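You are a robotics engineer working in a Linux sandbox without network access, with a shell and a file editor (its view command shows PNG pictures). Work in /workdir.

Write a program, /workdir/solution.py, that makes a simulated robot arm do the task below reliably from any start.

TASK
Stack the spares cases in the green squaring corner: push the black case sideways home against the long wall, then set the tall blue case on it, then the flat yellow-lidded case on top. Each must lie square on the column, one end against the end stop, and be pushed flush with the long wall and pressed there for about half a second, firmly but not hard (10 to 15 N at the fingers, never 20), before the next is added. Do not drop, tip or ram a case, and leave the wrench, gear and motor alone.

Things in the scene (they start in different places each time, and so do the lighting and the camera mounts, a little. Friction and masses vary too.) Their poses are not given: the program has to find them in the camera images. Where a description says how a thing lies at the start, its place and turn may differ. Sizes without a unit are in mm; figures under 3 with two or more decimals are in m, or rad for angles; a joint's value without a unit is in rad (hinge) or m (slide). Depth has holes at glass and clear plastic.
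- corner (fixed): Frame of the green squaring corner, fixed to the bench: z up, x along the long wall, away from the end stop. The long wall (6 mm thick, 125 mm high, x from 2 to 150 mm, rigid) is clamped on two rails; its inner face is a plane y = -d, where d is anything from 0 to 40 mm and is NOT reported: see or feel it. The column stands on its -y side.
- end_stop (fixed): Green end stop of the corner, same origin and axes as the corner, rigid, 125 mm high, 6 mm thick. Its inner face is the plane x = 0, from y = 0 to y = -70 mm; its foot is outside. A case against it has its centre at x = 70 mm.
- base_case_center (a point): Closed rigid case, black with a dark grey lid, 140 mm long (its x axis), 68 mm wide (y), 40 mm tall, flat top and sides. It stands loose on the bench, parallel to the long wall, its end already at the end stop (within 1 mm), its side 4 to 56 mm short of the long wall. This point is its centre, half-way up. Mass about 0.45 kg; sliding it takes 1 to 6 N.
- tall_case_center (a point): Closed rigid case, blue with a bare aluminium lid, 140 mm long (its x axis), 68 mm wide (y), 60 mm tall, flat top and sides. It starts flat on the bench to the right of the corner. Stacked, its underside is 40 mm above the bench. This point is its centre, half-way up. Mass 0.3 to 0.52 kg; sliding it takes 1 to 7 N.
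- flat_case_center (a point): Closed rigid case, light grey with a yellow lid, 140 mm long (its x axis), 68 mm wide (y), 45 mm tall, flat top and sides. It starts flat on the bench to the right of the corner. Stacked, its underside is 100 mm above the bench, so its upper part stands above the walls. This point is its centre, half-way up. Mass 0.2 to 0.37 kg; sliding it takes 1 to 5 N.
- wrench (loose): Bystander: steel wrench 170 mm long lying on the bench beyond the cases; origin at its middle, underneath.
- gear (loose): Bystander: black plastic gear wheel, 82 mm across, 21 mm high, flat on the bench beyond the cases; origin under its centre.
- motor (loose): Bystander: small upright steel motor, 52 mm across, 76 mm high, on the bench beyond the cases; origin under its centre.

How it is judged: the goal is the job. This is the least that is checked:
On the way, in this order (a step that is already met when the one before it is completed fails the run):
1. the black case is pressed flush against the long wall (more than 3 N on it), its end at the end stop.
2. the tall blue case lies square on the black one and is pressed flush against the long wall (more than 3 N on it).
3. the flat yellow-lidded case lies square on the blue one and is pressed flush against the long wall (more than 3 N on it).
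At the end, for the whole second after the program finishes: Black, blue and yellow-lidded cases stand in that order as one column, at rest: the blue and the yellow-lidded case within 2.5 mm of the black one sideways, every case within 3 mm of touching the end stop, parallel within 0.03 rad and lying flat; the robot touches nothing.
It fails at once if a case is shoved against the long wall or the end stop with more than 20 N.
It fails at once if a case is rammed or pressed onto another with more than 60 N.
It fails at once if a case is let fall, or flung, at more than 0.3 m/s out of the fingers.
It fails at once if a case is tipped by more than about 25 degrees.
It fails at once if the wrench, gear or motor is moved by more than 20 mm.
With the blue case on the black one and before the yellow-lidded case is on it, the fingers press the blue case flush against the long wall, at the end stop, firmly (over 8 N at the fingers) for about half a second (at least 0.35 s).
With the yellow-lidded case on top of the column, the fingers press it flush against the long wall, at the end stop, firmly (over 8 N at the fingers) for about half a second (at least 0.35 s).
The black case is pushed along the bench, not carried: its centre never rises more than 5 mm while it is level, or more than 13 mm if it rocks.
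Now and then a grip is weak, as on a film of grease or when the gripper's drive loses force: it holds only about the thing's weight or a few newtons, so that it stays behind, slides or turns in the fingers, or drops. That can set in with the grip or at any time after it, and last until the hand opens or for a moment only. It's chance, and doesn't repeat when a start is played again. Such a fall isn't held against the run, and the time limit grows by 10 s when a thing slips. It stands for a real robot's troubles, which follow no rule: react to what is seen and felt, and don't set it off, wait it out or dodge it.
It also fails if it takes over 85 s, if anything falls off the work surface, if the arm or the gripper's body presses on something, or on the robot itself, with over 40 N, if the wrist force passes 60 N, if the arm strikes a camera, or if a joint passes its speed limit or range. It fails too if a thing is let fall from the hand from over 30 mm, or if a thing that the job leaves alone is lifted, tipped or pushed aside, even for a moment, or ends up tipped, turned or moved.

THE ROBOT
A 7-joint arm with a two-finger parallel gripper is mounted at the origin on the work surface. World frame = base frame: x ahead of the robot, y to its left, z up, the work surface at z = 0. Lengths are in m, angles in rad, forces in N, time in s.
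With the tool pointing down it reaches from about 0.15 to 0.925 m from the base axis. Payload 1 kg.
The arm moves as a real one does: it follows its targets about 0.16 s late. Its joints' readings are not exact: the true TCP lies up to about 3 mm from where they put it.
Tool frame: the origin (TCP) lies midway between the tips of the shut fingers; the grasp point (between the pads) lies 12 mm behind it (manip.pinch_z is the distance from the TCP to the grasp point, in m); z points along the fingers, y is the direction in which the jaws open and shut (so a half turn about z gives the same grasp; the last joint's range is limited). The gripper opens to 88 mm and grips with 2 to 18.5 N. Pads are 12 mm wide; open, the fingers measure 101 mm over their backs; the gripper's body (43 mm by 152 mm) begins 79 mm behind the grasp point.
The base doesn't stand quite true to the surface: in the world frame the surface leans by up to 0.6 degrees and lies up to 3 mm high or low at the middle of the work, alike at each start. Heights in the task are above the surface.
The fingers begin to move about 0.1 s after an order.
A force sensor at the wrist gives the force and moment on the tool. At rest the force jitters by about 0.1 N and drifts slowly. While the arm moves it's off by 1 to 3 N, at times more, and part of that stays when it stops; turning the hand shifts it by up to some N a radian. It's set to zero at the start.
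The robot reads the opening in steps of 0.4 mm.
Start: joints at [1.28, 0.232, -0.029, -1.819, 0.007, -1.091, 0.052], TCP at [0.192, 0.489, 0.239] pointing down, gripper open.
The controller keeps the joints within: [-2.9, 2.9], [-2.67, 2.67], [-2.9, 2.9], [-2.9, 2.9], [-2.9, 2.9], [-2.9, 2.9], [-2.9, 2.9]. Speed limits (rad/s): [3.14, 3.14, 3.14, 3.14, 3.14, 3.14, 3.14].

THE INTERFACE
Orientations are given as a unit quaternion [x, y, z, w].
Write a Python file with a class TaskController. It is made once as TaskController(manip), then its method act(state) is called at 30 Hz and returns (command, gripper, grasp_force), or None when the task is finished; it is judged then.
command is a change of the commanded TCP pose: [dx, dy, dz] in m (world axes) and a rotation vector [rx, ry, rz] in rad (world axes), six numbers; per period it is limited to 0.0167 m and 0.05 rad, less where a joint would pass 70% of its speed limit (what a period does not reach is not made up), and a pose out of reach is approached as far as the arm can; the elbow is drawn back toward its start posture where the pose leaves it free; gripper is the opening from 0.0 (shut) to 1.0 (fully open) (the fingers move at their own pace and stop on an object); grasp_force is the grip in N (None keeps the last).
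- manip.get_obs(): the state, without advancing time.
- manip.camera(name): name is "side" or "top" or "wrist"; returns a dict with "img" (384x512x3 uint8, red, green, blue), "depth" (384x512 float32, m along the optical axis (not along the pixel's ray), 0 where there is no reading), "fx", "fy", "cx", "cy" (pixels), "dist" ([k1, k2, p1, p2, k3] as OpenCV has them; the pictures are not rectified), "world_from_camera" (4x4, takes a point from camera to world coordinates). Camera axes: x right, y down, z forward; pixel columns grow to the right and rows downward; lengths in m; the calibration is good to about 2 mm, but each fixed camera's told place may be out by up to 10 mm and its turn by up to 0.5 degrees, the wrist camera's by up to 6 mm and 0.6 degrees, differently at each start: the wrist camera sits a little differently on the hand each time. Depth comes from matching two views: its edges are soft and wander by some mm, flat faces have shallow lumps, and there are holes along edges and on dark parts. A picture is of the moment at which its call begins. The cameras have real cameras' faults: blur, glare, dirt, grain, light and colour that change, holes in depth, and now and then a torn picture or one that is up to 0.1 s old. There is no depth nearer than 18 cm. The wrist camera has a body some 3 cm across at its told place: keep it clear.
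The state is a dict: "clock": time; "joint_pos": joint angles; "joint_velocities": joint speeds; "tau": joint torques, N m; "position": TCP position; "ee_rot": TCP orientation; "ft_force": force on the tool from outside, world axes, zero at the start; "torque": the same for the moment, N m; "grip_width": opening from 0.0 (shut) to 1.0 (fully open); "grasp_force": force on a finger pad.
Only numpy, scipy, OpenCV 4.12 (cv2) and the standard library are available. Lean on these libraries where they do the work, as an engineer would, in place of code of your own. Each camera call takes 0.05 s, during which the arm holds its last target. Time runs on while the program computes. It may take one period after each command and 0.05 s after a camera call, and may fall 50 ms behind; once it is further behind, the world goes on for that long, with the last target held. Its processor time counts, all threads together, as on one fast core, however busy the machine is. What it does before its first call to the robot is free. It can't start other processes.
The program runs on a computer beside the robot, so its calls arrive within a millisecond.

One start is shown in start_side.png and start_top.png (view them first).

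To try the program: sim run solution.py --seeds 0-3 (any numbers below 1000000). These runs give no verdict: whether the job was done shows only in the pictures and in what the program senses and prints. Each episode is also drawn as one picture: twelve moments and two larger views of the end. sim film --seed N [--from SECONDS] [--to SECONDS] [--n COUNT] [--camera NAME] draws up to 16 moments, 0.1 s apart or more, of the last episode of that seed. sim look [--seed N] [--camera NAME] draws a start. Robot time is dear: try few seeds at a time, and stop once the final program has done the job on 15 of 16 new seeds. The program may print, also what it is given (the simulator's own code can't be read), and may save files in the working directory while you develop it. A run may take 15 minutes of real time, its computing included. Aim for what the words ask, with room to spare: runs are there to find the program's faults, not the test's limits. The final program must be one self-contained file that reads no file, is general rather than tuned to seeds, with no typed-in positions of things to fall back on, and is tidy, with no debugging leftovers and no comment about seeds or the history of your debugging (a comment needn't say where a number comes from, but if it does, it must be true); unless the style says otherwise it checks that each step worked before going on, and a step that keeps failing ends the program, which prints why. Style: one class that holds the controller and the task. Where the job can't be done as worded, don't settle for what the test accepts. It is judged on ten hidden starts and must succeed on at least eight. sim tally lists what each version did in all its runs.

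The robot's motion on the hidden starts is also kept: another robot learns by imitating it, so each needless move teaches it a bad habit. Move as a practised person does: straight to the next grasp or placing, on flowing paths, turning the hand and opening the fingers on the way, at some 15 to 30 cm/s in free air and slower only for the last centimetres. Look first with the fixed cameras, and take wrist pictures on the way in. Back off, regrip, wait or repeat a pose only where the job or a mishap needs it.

View /workdir/start_side.png

View /workdir/start_top.png

```bash
cd /workdir; ls -la; sim --help; sim run --help; sim film --help; sim look --help; nproc; python -V
```

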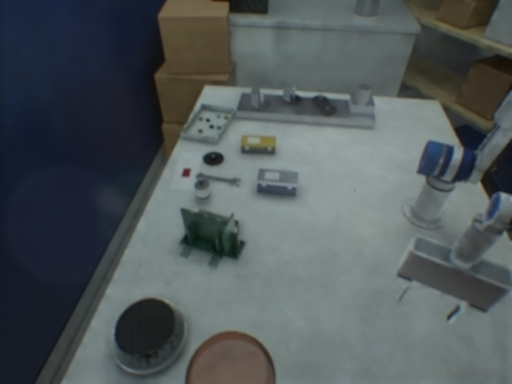

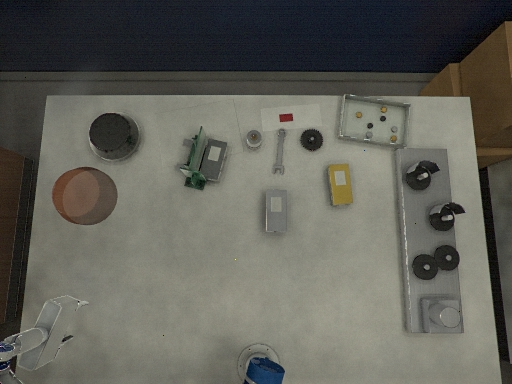

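```text
total 488
drwxr-xr-x  3 agent agent   4096 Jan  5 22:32 .
drwxr-xr-x 23 root  root    4096 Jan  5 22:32 ..
drwxr-xr-x  2 agent agent   4096 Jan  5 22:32 pics
-rw-r--r--  1 agent agent 201779 Jan  1  1970 start_side.png
-rw-r--r--  1 agent agent 279403 Jan  1  1970 start_top.png
usage: sim [-h] {run,look,film,tally} ...

positional arguments:
  {run,look,film,tally}

options:
  -h, --help            show this help message and exit
usage: sim run [-h] [--seeds SEEDS] [--film] program

positional arguments:
  program

options:
  -h, --help     show this help message and exit
  --seeds SEEDS
  --film
usage: sim film [-h] [--seed SEED] [--from START] [--to STOP] [--n N]
                [--camera CAMERA]

options:
  -h, --help       show this help message and exit
  --seed SEED
  --from START
  --to STOP
  --n N
  --camera CAMERA
usage: sim look [-h] [--seed SEED] [--camera CAMERA]

options:
  -h, --help       show this help message and exit
  --seed SEED
  --camera CAMERA
4
Python 3.13.15
```

```bash
cd /workdir; mkdir -p d; cat > probe.py <<'E'
import numpy as np, pickle, time, os
class TaskController:
    def __init__(s,m): s.m=m
    def act(s,st):
        d={n:s.m.camera(n) for n in('top','side','wrist')}
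        d['top2']=s.m.camera('top');d['side2']=s.m.camera('side')
        d['st']=st
        n=len([f for f in os.listdir('/workdir/d') if f.startswith('p')])
        pickle.dump(d,open('/workdir/d/p%d.pkl'%(time.time_ns()%10**12),'wb'))
        print(st, s.m.pinch_z,[a for a in dir(s.m) if a[0]!='_'])
        for n in('top','side','wrist'): print(n,{k:v for k,v in d[n].items() if k not in('img','depth')})
E
sim run probe.py --seeds 0-3; ls -la d pics; python -c "import matplotlib"
```

```text
seed 0: ran (1.55 s)
  peaks (forces smoothed over 0.04 s; joint_speed as a share of its limit): {'wrist_N': 0.01, 'joint_speed': 0.0}
  printed:
    {'clock': 0.0, 'joint_pos': array([ 1.27950423,  0.23215937, -0.02861404, -1.81944252,  0.00760166,
           -1.09104233,  0.05210758]), 'joint_velocities': array([-0.00309422, -0.00133623, -0.00255278,  0.00044651,  0.00170559,
            0.00389653,  0.00010658]), 'tau': array([-1.07900815e-01, -1.08539101e+01, -4.16256709e-01,  6.62900212e+00,
           -2.31295287e-01,  2.67469301e-02,  4.38356147e-03]), 'position': array([0.19206911, 0.48852293, 0.23813577]), 'ee_rot': array([ 8.26453337e-01,  5.63005018e-01, -4.25218419e-04,  2.24407688e-04]), 'ft_force': array([0., 0., 0.]), 'torque': array([-0.00427346, -0.00276423, -0.00642796]), 'grasp_force': 0.0, 'grip_width': 0.9990921470721743} 0.0115 ['MotionError', 'camera', 'get_obs', 'pinch_z']
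    top {'fx': 345.69066666666663, 'fy': 345.25333333333333, 'cx': 259.22266666666667, 'cy': 191.72933333333333, 'dist': array([-0.0562 ,  0.06441,  0.0006 ,  0.00081, -0.02084]), 'world_from_camera': array([[-0.01010792, -0.9839881 ,  0.17794732,  0.38940294],
           [-0.99994032,  0.00920869, -0.00587859, -0.00310236],
           [ 0.00414581, -0.17799612, -0.98402246,  1.17523995],
           [ 0.        ,  0.        ,  0.        ,  1.        ]])}
    side {'fx': 340.576, 'fy': 340.576, 'cx': 255.5, 'cy': 191.5, 'dist': array([-0.05,  0.06,  0.  ,  0.  ,  0.  ]), 'world_from_camera': array([[-0.98493717, -0.13751588,  0.10482441,  0.47077075],
           [-0.17069894,  0.6765895 , -0.71630197,  0.8116858 ],
           [ 0.0275798 , -0.72340585, -0.68987196,  0.83226051],
           [ 0.        ,  0.        ,  0.        ,  1.        ]])}
    wrist {'fx': 214.81066666666666, 'fy': 214.81066666666666, 'cx': 255.5, 'cy': 191.5, 'dist': array([0., 0., 0., 0., 0.]), 'world_from_camera': array([[ 9.30604732e-01, -3.50012239e-01, -1.07080647e-01,
             2.27753635e-01],
           [-3.66025124e-01, -8.89358774e-01, -2.73982810e-01,
             5.59787594e-01],
           [ 6.64223810e-04,  2.94163906e-01, -9.55754757e-01,
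             3.84630473e-01],
           [ 0.00000000e+00,  0.00000000e+00,  0.00000000e+00,
             1.00000000e+00]])}
seed 1: ran (1.55 s)
  peaks (forces smoothed over 0.04 s; joint_speed as a share of its limit): {'wrist_N': 0.01, 'joint_speed': 0.0}
  printed:
    {'clock': 0.0, 'joint_pos': array([ 1.27950921,  0.23216394, -0.02862099, -1.81944748,  0.00760307,
           -1.09102914,  0.05209772]), 'joint_velocities': array([-0.0026563 , -0.00022408,  0.00316067,  0.00303719,  0.0020815 ,
            0.00162341,  0.00096453]), 'tau': array([-1.07269086e-01, -1.08492094e+01, -4.13996931e-01,  6.63459772e+00,
           -2.27108001e-01,  2.85523120e-02,  4.30996182e-03]), 'position': array([0.19206994, 0.48852353, 0.23813149]), 'ee_rot': array([ 8.26451258e-01,  5.63008072e-01, -4.23589213e-04,  2.23486138e-04]), 'ft_force': array([0., 0., 0.]), 'torque': array([ 0.00634318, -0.0145129 ,  0.00429379]), 'grasp_force': 0.0, 'grip_width': 0.9990921470721743} 0.0115 ['MotionError', 'camera', 'get_obs', 'pinch_z']
    top {'fx': 345.69066666666663, 'fy': 345.25333333333333, 'cx': 259.22266666666667, 'cy': 191.72933333333333, 'dist': array([-0.0562 ,  0.06441,  0.0006 ,  0.00081, -0.02084]), 'world_from_camera': array([[-1.97190484e-02, -9.82271064e-01,  1.86426169e-01,
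             3.67123978e-01],
           [-9.99795483e-01,  2.02102276e-02,  7.34372390e-04,
             9.02794333e-03],
           [-4.48906806e-03, -1.86373561e-01, -9.82468699e-01,
             1.19330786e+00],
           [ 0.00000000e+00,  0.00000000e+00,  0.00000000e+00,
             1.00000000e+00]])}
    side {'fx': 340.576, 'fy': 340.576, 'cx': 255.5, 'cy': 191.5, 'dist': array([-0.05,  0.06,  0.  ,  0.  ,  0.  ]), 'world_from_camera': array([[-0.99071028, -0.09126999,  0.10081134,  0.47059323],
           [-0.13592646,  0.68717745, -0.71366039,  0.82563849],
           [-0.0041395 , -0.72073362, -0.69319977,  0.84712492],
           [ 0.        ,  0.        ,  0.        ,  1.        ]])}
    wrist {'fx': 214.81066666666666, 'fy': 214.81066666666666, 'cx': 255.5, 'cy': 191.5, 'dist': array([0., 0., 0., 0., 0.]), 'world_from_camera': array([[ 9.30604732e-01, -3.50012239e-01, -1.07080647e-01,
             2.27748804e-01],
           [-3.66025124e-01, -8.89358774e-01, -2.73982810e-01,
             5.59789976e-01],
           [ 6.64223810e-04,  2.94163906e-01, -9.55754757e-01,
             3.84628316e-01],
           [ 0.00000000e+00,  0.00000000e+00,  0.00000000e+00,
             1.00000000e+00]])}
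seed 2: ran (1.55 s)
  peaks (forces smoothed over 0.04 s; joint_speed as a share of its limit): {'wrist_N': 0.01, 'joint_speed': 0.0}
  printed:
    {'clock': 0.0, 'joint_pos': array([ 1.27951592,  0.23216412, -0.02861779, -1.81944298,  0.00759764,
           -1.09102514,  0.05210105]), 'joint_velocities': array([ 1.76723645e-03,  9.70754501e-04,  1.72199332e-03, -1.73669579e-03,
            1.71182141e-03,  9.53890301e-05,  3.88339613e-05]), 'tau': array([-1.07985616e-01, -1.08535241e+01, -4.21022436e-01,  6.62895084e+00,
           -2.30007492e-01,  2.70659571e-02, -7.00942919e-04]), 'position': array([0.1920676 , 0.48852848, 0.23813331]), 'ee_rot': array([ 8.26448713e-01,  5.63011811e-01, -4.19052703e-04,  2.22592729e-04]), 'ft_force': array([0., 0., 0.]), 'torque': array([ 0.00159751,  0.0083343 , -0.00453917]), 'grasp_force': 0.0, 'grip_width': 0.9990921470721743} 0.0115 ['MotionError', 'camera', 'get_obs', 'pinch_z']
    top {'fx': 345.69066666666663, 'fy': 345.25333333333333, 'cx': 259.22266666666667, 'cy': 191.72933333333333, 'dist': array([-0.0562 ,  0.06441,  0.0006 ,  0.00081, -0.02084]), 'world_from_camera': array([[ 0.01397493, -0.98291671,  0.18351958,  0.38215379],
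           [-0.99947108, -0.01912157, -0.02630437,  0.02409609],
           [ 0.02936418, -0.18305491, -0.98266406,  1.20290105],
           [ 0.        ,  0.        ,  0.        ,  1.        ]])}
    side {'fx': 340.576, 'fy': 340.576, 'cx': 255.5, 'cy': 191.5, 'dist': array([-0.05,  0.06,  0.  ,  0.  ,  0.  ]), 'world_from_camera': array([[-0.98423504, -0.1293396 ,  0.12063435,  0.46819096],
           [-0.17662032,  0.68286579, -0.70887205,  0.83209369],
           [ 0.00930815, -0.71900319, -0.69494444,  0.86959628],
           [ 0.        ,  0.        ,  0.        ,  1.        ]])}
    wrist {'fx': 214.81066666666666, 'fy': 214.81066666666666, 'cx': 255.5, 'cy': 191.5, 'dist': array([0., 0., 0., 0., 0.]), 'world_from_camera': array([[ 9.30604732e-01, -3.50012239e-01, -1.07080647e-01,
             2.27740678e-01],
           [-3.66025124e-01, -8.89358774e-01, -2.73982810e-01,
             5.59793311e-01],
           [ 6.64223810e-04,  2.94163906e-01, -9.55754757e-01,
             3.84624661e-01],
           [ 0.00000000e+00,  0.00000000e+00,  0.00000000e+00,
             1.00000000e+00]])}
seed 3: ran (1.55 s)
  peaks (forces smoothed over 0.04 s; joint_speed as a share of its limit): {'wrist_N': 0.01, 'joint_speed': 0.0}
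  printed:
    {'clock': 0.0, 'joint_pos': array([ 1.27951109,  0.23216322, -0.02862277, -1.81944355,  0.00760978,
           -1.09103177,  0.05210262]), 'joint_velocities': array([ 0.00020406,  0.00156179, -0.00066363, -0.00103944,  0.00026097,
           -0.00247183, -0.00035169]), 'tau': array([-1.03213224e-01, -1.08515167e+01, -4.18568274e-01,  6.62465795e+00,
           -2.30129701e-01,  2.97943367e-02,  5.29100916e-03]), 'position': array([0.19206855, 0.48852504, 0.2381333 ]), 'ee_rot': array([ 8.26453459e-01,  5.63004841e-01, -4.24464474e-04,  2.20647864e-04]), 'ft_force': array([0., 0., 0.]), 'torque': array([-0.00422166, -0.00586887, -0.00897452]), 'grasp_force': 0.0, 'grip_width': 0.9990921470721743} 0.0115 ['MotionError', 'camera', 'get_obs', 'pinch_z']
    top {'fx': 345.69066666666663, 'fy': 345.25333333333333, 'cx': 259.22266666666667, 'cy': 191.72933333333333, 'dist': array([-0.0562 ,  0.06441,  0.0006 ,  0.00081, -0.02084]), 'world_from_camera': array([[ 0.02324863, -0.98813444,  0.1518217 ,  0.39471833],
           [-0.99972803, -0.02269997,  0.00534634,  0.00754693],
           [-0.00183655, -0.1519047 , -0.98839344,  1.20288984],
           [ 0.        ,  0.        ,  0.        ,  1.        ]])}
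    side {'fx': 340.576, 'fy': 340.576, 'cx': 255.5, 'cy': 191.5, 'dist': array([-0.05,  0.06,  0.  ,  0.  ,  0.  ]), 'world_from_camera': array([[-0.98656761, -0.1203085 ,  0.11049989,  0.4502535 ],
           [-0.16249491,  0.65351713, -0.73926366,  0.83938166],
           [ 0.01672613, -0.74728925, -0.66428835,  0.83496806],
           [ 0.        ,  0.        ,  0.        ,  1.        ]])}
    wrist {'fx': 214.81066666666666, 'fy': 214.81066666666666, 'cx': 255.5, 'cy': 191.5, 'dist': array([0., 0., 0., 0., 0.]), 'world_from_camera': array([[ 9.30604732e-01, -3.50012239e-01, -1.07080647e-01,
             2.27750341e-01],
           [-3.66025124e-01, -8.89358774e-01, -2.73982810e-01,
             5.59790717e-01],
           [ 6.64223810e-04,  2.94163906e-01, -9.55754757e-01,
             3.84629240e-01],
           [ 0.00000000e+00,  0.00000000e+00,  0.00000000e+00,
             1.00000000e+00]])}
4 run
d:
total 26904
drwxr-xr-x 2 agent agent    4096 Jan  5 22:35 .
drwxr-xr-x 4 agent agent    4096 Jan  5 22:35 ..
-rw-r--r-- 1 agent agent 6884083 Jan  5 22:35 p541344121566.pkl
-rw-r--r-- 1 agent agent 6884083 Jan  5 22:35 p541404504833.pkl
-rw-r--r-- 1 agent agent 6884083 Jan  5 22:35 p541422162061.pkl
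-rw-r--r-- 1 agent agent 6884083 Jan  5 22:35 p541776167970.pkl

pics:
total 8
drwxr-xr-x 2 agent agent 4096 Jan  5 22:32 .
drwxr-xr-x 4 agent agent 4096 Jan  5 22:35 ..
Traceback (most recent call last):
  File "<string>", line 1, in <module>
    import matplotlib
ModuleNotFoundError: No module named 'matplotlib'
```

```bash
cd /workdir; cat > v.py <<'E'
import numpy as np,cv2,pickle,glob
def cloud(c):
    K=np.array([[c['fx'],0,c['cx']],[0,c['fy'],c['cy']],[0,0,1]])
    u,v=np.meshgrid(np.arange(512.),np.arange(384.))
    n=cv2.undistortPoints(np.stack([u,v],-1).reshape(-1,1,2),K,c['dist']).reshape(384,512,2)
    P=np.dstack([n,np.ones((384,512))])*c['depth'][...,None]
    T=c['world_from_camera'];return P@T[:3,:3].T+T[:3,3]
def hm(c,hi=.14):
    P=cloud(c);h=cv2.applyColorMap(np.clip((P[...,2]+.02)/(hi+.02)*255,0,255).astype('u1'),cv2.COLORMAP_TURBO);h[c['depth']==0]=0;return h
if __name__=='__main__':
  for cam,(x0,x1,y0,y1) in (('top',(150,390,100,260)),('side',(130,370,120,280))):
    rows=[]
    for f in sorted(glob.glob('d/p*.pkl'))[:4]:
        c=pickle.load(open(f,'rb'))[cam]
        rows.append(np.hstack([cv2.resize(a[y0:y1,x0:x1],None,fx=3,fy=3,interpolation=cv2.INTER_CUBIC) for a in(c['img'][...,::-1],hm(c))]))
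    cv2.imwrite(f'd/{cam}.png',np.vstack(rows))
E
python v.py
```

View /workdir/d/top.png

View /workdir/d/side.png

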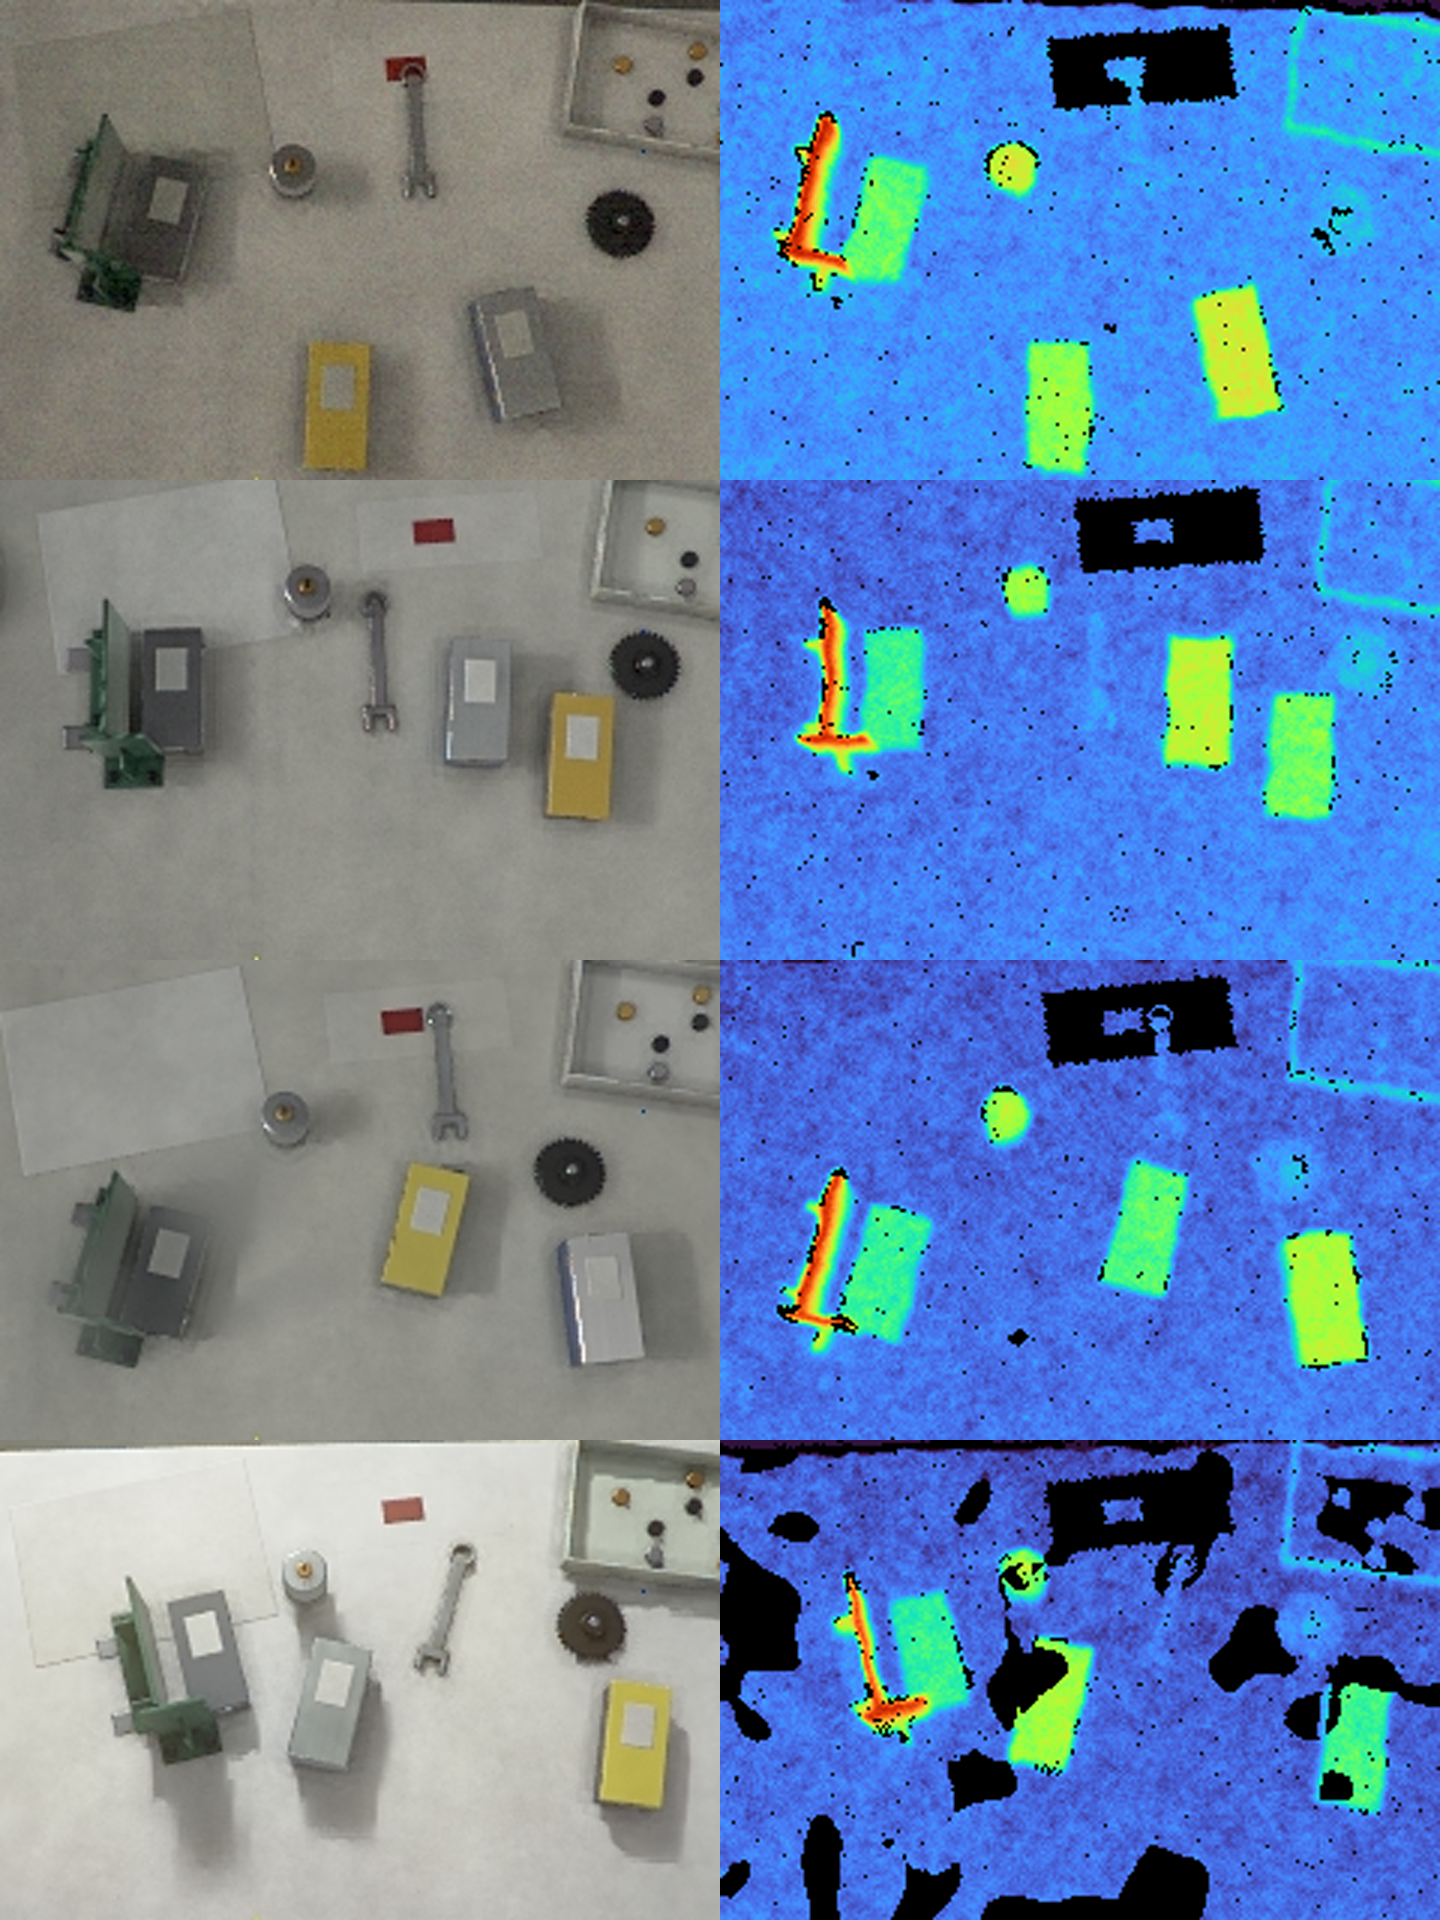

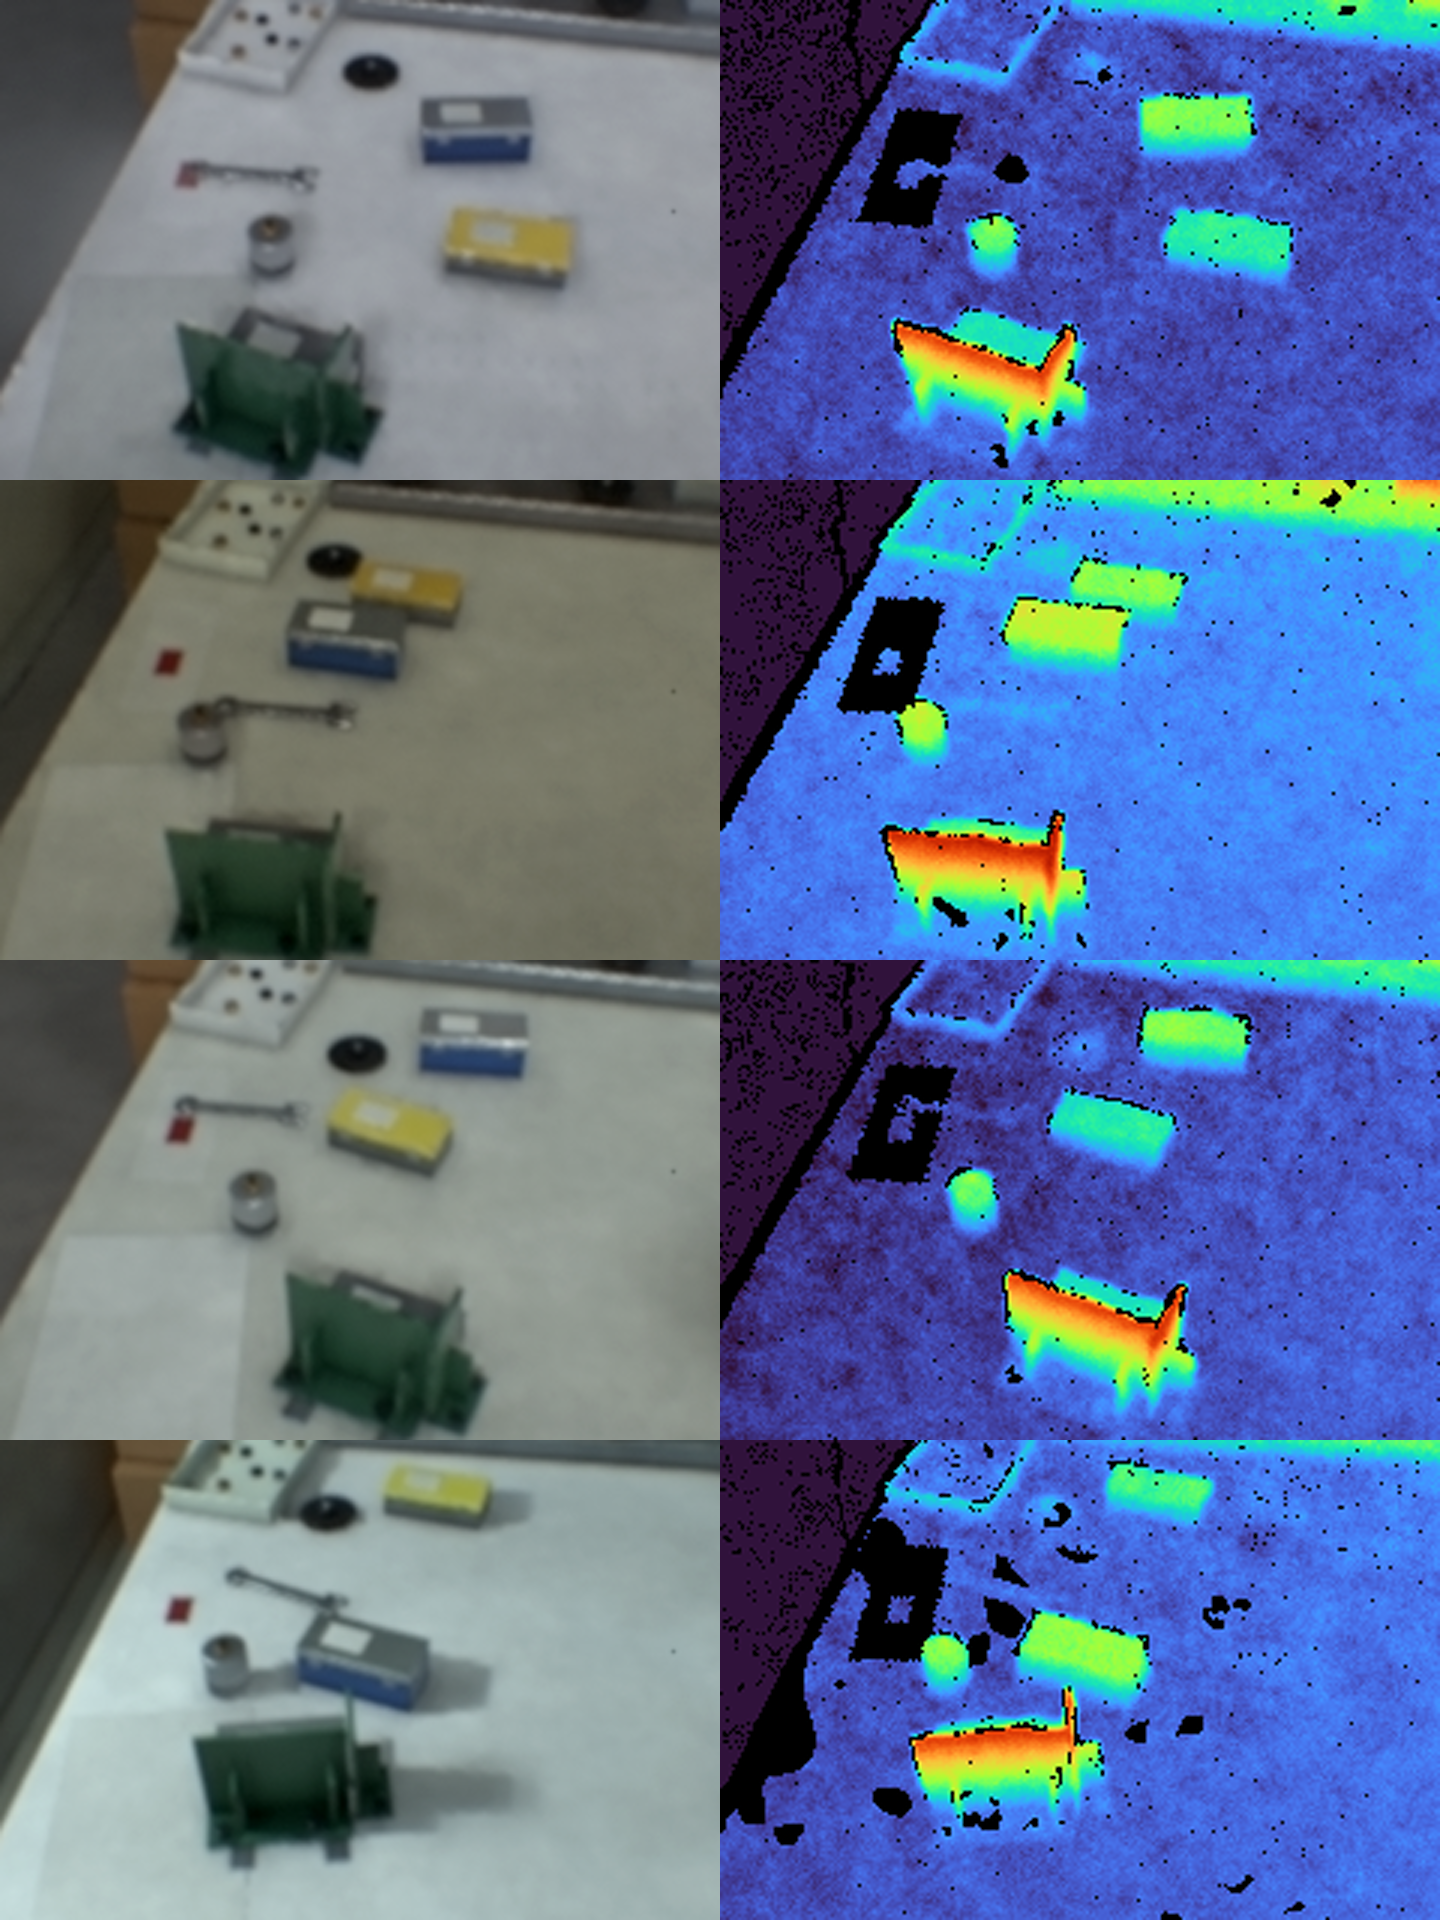

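```bash
cd /workdir; cat > base.py <<'E'
import cv2
import numpy as np
from types import SimpleNamespace
from scipy.spatial.transform import Rotation
cv2.setNumThreads(1)
DT=1/30
CASE_L,CASE_W=0.140,0.068
HEIGHT={'black':.040,'blue':.060,'yellow':.045}
class Base:
    def make_view(self,shot):
        K=np.array([[shot['fx'],0,shot['cx']],[0,shot['fy'],shot['cy']],[0,0,1]])
        img,depth=shot['img'],shot['depth']
        rows,cols=depth.shape
        if np.any(shot['dist']):
            maps=cv2.initUndistortRectifyMap(K,np.asarray(shot['dist']),None,K,(cols,rows),cv2.CV_32FC1)
            img=cv2.remap(img,*maps,cv2.INTER_LINEAR);depth=cv2.remap(depth,*maps,cv2.INTER_NEAREST)
        T=np.asarray(shot['world_from_camera'])
        M=T[:3,:3]@np.linalg.inv(K);eye=T[:3,3]
        u,v=np.arange(cols,dtype='f4')[None],np.arange(rows,dtype='f4')[:,None]
        x,y,z=[(m[0]*u+m[1]*v+m[2])*depth+e for m,e in zip(M.astype('f4'),eye.astype('f4'))]
        s=np.s_[::5,::5]
        ok=(depth[s]>0)&(abs(z[s])<.03)&(np.hypot(x[s],y[s])<.925)&(x[s]>.15)
        A=np.c_[x[s][ok],y[s][ok],np.ones(ok.sum())];b=z[s][ok]
        plane=np.array([0,0,np.median(b)])
        for tol in(.015,.008,.005):
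            k=abs(A@plane-b)<tol
            plane=np.linalg.lstsq(A[k],b[k],rcond=None)[0]
        h=(z-plane[0]*x-plane[1]*y-plane[2]).astype('f4');h[depth==0]=np.nan
        return SimpleNamespace(img=img,x=x,y=y,height=h,plane=plane,eye=eye,project=np.linalg.inv(M))
    def plan_view(self,view,image,pose,h,size,cell,interp=cv2.INTER_LINEAR):
        c,s=np.cos(pose[2])*cell,np.sin(pose[2])*cell
        A=np.array([[c,-s,0],[s,c,0],[0,0,1.]]);A[:2,2]=pose[:2]-A[:2,:2]@((np.array(size)-1)/2)
        W=np.vstack([A[:2],view.plane@A+[0,0,h]]);W[:,2]-=view.eye
        return cv2.warpPerspective(image,view.project@W,size,flags=interp|cv2.WARP_INVERSE_MAP,borderValue=np.nan if image.ndim==2 else 0)
    def evidence(self,view,pose,h,size,cell,tol=.009):
        d=self.plan_view(view,view.height,pose,h,size,cell,cv2.INTER_NEAREST)-h
        return (abs(d)<tol).astype('f4')-(d<-tol)
    def match(self,ev,cell,angles,bonus=0):
        n=int(.09/cell);g=np.arange(-n,n+1)*cell;X,Y=np.meshgrid(g,g)
        best=(-9,)
        for a in angles:
            out=np.maximum(abs(X*np.cos(a)+Y*np.sin(a))-CASE_L/2,abs(Y*np.cos(a)-X*np.sin(a))-CASE_W/2)
            lid=np.clip(.5-out/cell,0,1);rim=np.clip(.5-(out-.012)/cell,0,1)-lid
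            sc=cv2.filter2D(ev,-1,(.6*lid/lid.sum()-.4*rim/rim.sum()).astype('f4'),borderType=cv2.BORDER_CONSTANT)+bonus
            _,top,_,at=cv2.minMaxLoc(sc)
            best=max(best,(top,at,a))
        return best
    def survey(self,views):
        cell=.004;size=(200,360);mid=np.array([.55,0,0])
        X,Y=np.meshgrid((np.arange(size[0])-(size[0]-1)/2)*cell+mid[0],(np.arange(size[1])-(size[1]-1)/2)*cell)
        pts=[]
        for v in views:
            r,g,b=cv2.split(cv2.blur(v.img,(3,3)).astype('f4'))
            m=(g>1.2*r)&(g>1.05*b)&(v.height>.07)&(v.height<.135)&(np.hypot(v.x,v.y)<.925)
            pts.append(np.c_[v.x[m],v.y[m]])
        corner=np.median(np.vstack(pts),0)
        out={'corner':corner,'n':[len(p) for p in pts]}
        near=np.hypot(X-corner[0],Y-corner[1])<.125
        for name,h in HEIGHT.items():
            e=[self.evidence(v,mid,h,size,cell) for v in views]
            ev=np.where(e[0]!=0,e[0],e[1])
            sc,at,a=self.match(ev,cell,np.radians(np.arange(-90,90,5)),np.where(near==(name=='black'),0,-2).astype('f4'))
            out[name]=np.array([X[at[::-1]],Y[at[::-1]],a,sc])
        return out
E
cat > t.py <<'E'
from base import *
import pickle,glob,time
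np.set_printoptions(precision=3,suppress=True)
B=Base()
for f in sorted(glob.glob('d/p*.pkl')):
    d=pickle.load(open(f,'rb'));t=time.time()
    vs=[B.make_view(d[n]) for n in('top','side')];t1=time.time()
    print(B.survey(vs),[v.plane for v in vs],t1-t,time.time()-t1)
    print(B.survey(vs[::-1]))
w=d['wrist'];import v
cv2.imwrite('d/w.png',cv2.resize(np.hstack([w['img'][...,::-1],v.hm(w)]),None,fx=1.6,fy=1.6))
E
python t.py
```

View /workdir/d/w.png

```text
{'corner': array([0.667, 0.265], dtype=float32), 'n': [68, 629], 'black': array([ 0.66 ,  0.182, -0.175,  0.779]), 'blue': array([ 0.512, -0.214,  0.175,  0.824]), 'yellow': array([ 0.448, -0.018,  0.   ,  0.81 ])} [array([-0.005, -0.001,  0.013]), array([-0.002,  0.   , -0.006])] 0.022710800170898438 0.34187769889831543
{'corner': array([0.667, 0.265], dtype=float32), 'n': [629, 68], 'black': array([ 0.664,  0.186, -0.175,  0.681]), 'blue': array([ 0.516, -0.206,  0.175,  0.786]), 'yellow': array([ 0.456, -0.006,  0.   ,  0.799])}
{'corner': array([0.632, 0.267], dtype=float32), 'n': [112, 768], 'black': array([0.648, 0.194, 0.   , 0.791]), 'blue': array([ 0.636, -0.15 ,  0.   ,  0.878]), 'yellow': array([ 0.58 , -0.27 ,  0.   ,  0.869])} [array([-0.011, -0.008,  0.011]), array([-0.006, -0.01 ,  0.01 ])] 0.012237787246704102 0.330333948135376
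{'corner': array([0.632, 0.267], dtype=float32), 'n': [768, 112], 'black': array([0.648, 0.194, 0.087, 0.658]), 'blue': array([ 0.64 , -0.138, -0.087,  0.724]), 'yellow': array([ 0.58 , -0.254,  0.   ,  0.811])}
{'corner': array([0.556, 0.235], dtype=float32), 'n': [15, 794], 'black': array([ 0.556,  0.17 , -0.262,  0.819]), 'blue': array([ 0.52 , -0.306,  0.087,  0.898]), 'yellow': array([ 0.6  , -0.118, -0.262,  0.855])} [array([-0.01 , -0.001,  0.007]), array([-0.016,  0.001,  0.002])] 0.009365320205688477 0.3242299556732178
{'corner': array([0.556, 0.235], dtype=float32), 'n': [794, 15], 'black': array([ 0.556,  0.174, -0.262,  0.784]), 'blue': array([ 0.516, -0.294,  0.   ,  0.781]), 'yellow': array([ 0.592, -0.11 , -0.175,  0.825])}
{'corner': array([0.658, 0.195], dtype=float32), 'n': [8, 691], 'black': array([0.664, 0.146, 0.262, 0.762]), 'blue': array([ 0.6  ,  0.006, -0.262,  0.762]), 'yellow': array([ 0.548, -0.338, -0.175,  0.749])} [array([-0.01 ,  0.005,  0.006]), array([-0.012, -0.005,  0.005])] 0.00950312614440918 0.3334825038909912
{'corner': array([0.658, 0.195], dtype=float32), 'n': [691, 8], 'black': array([0.664, 0.142, 0.175, 0.666]), 'blue': array([ 0.6  ,  0.002, -0.262,  0.849]), 'yellow': array([ 0.552, -0.342, -0.175,  0.793])}
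```

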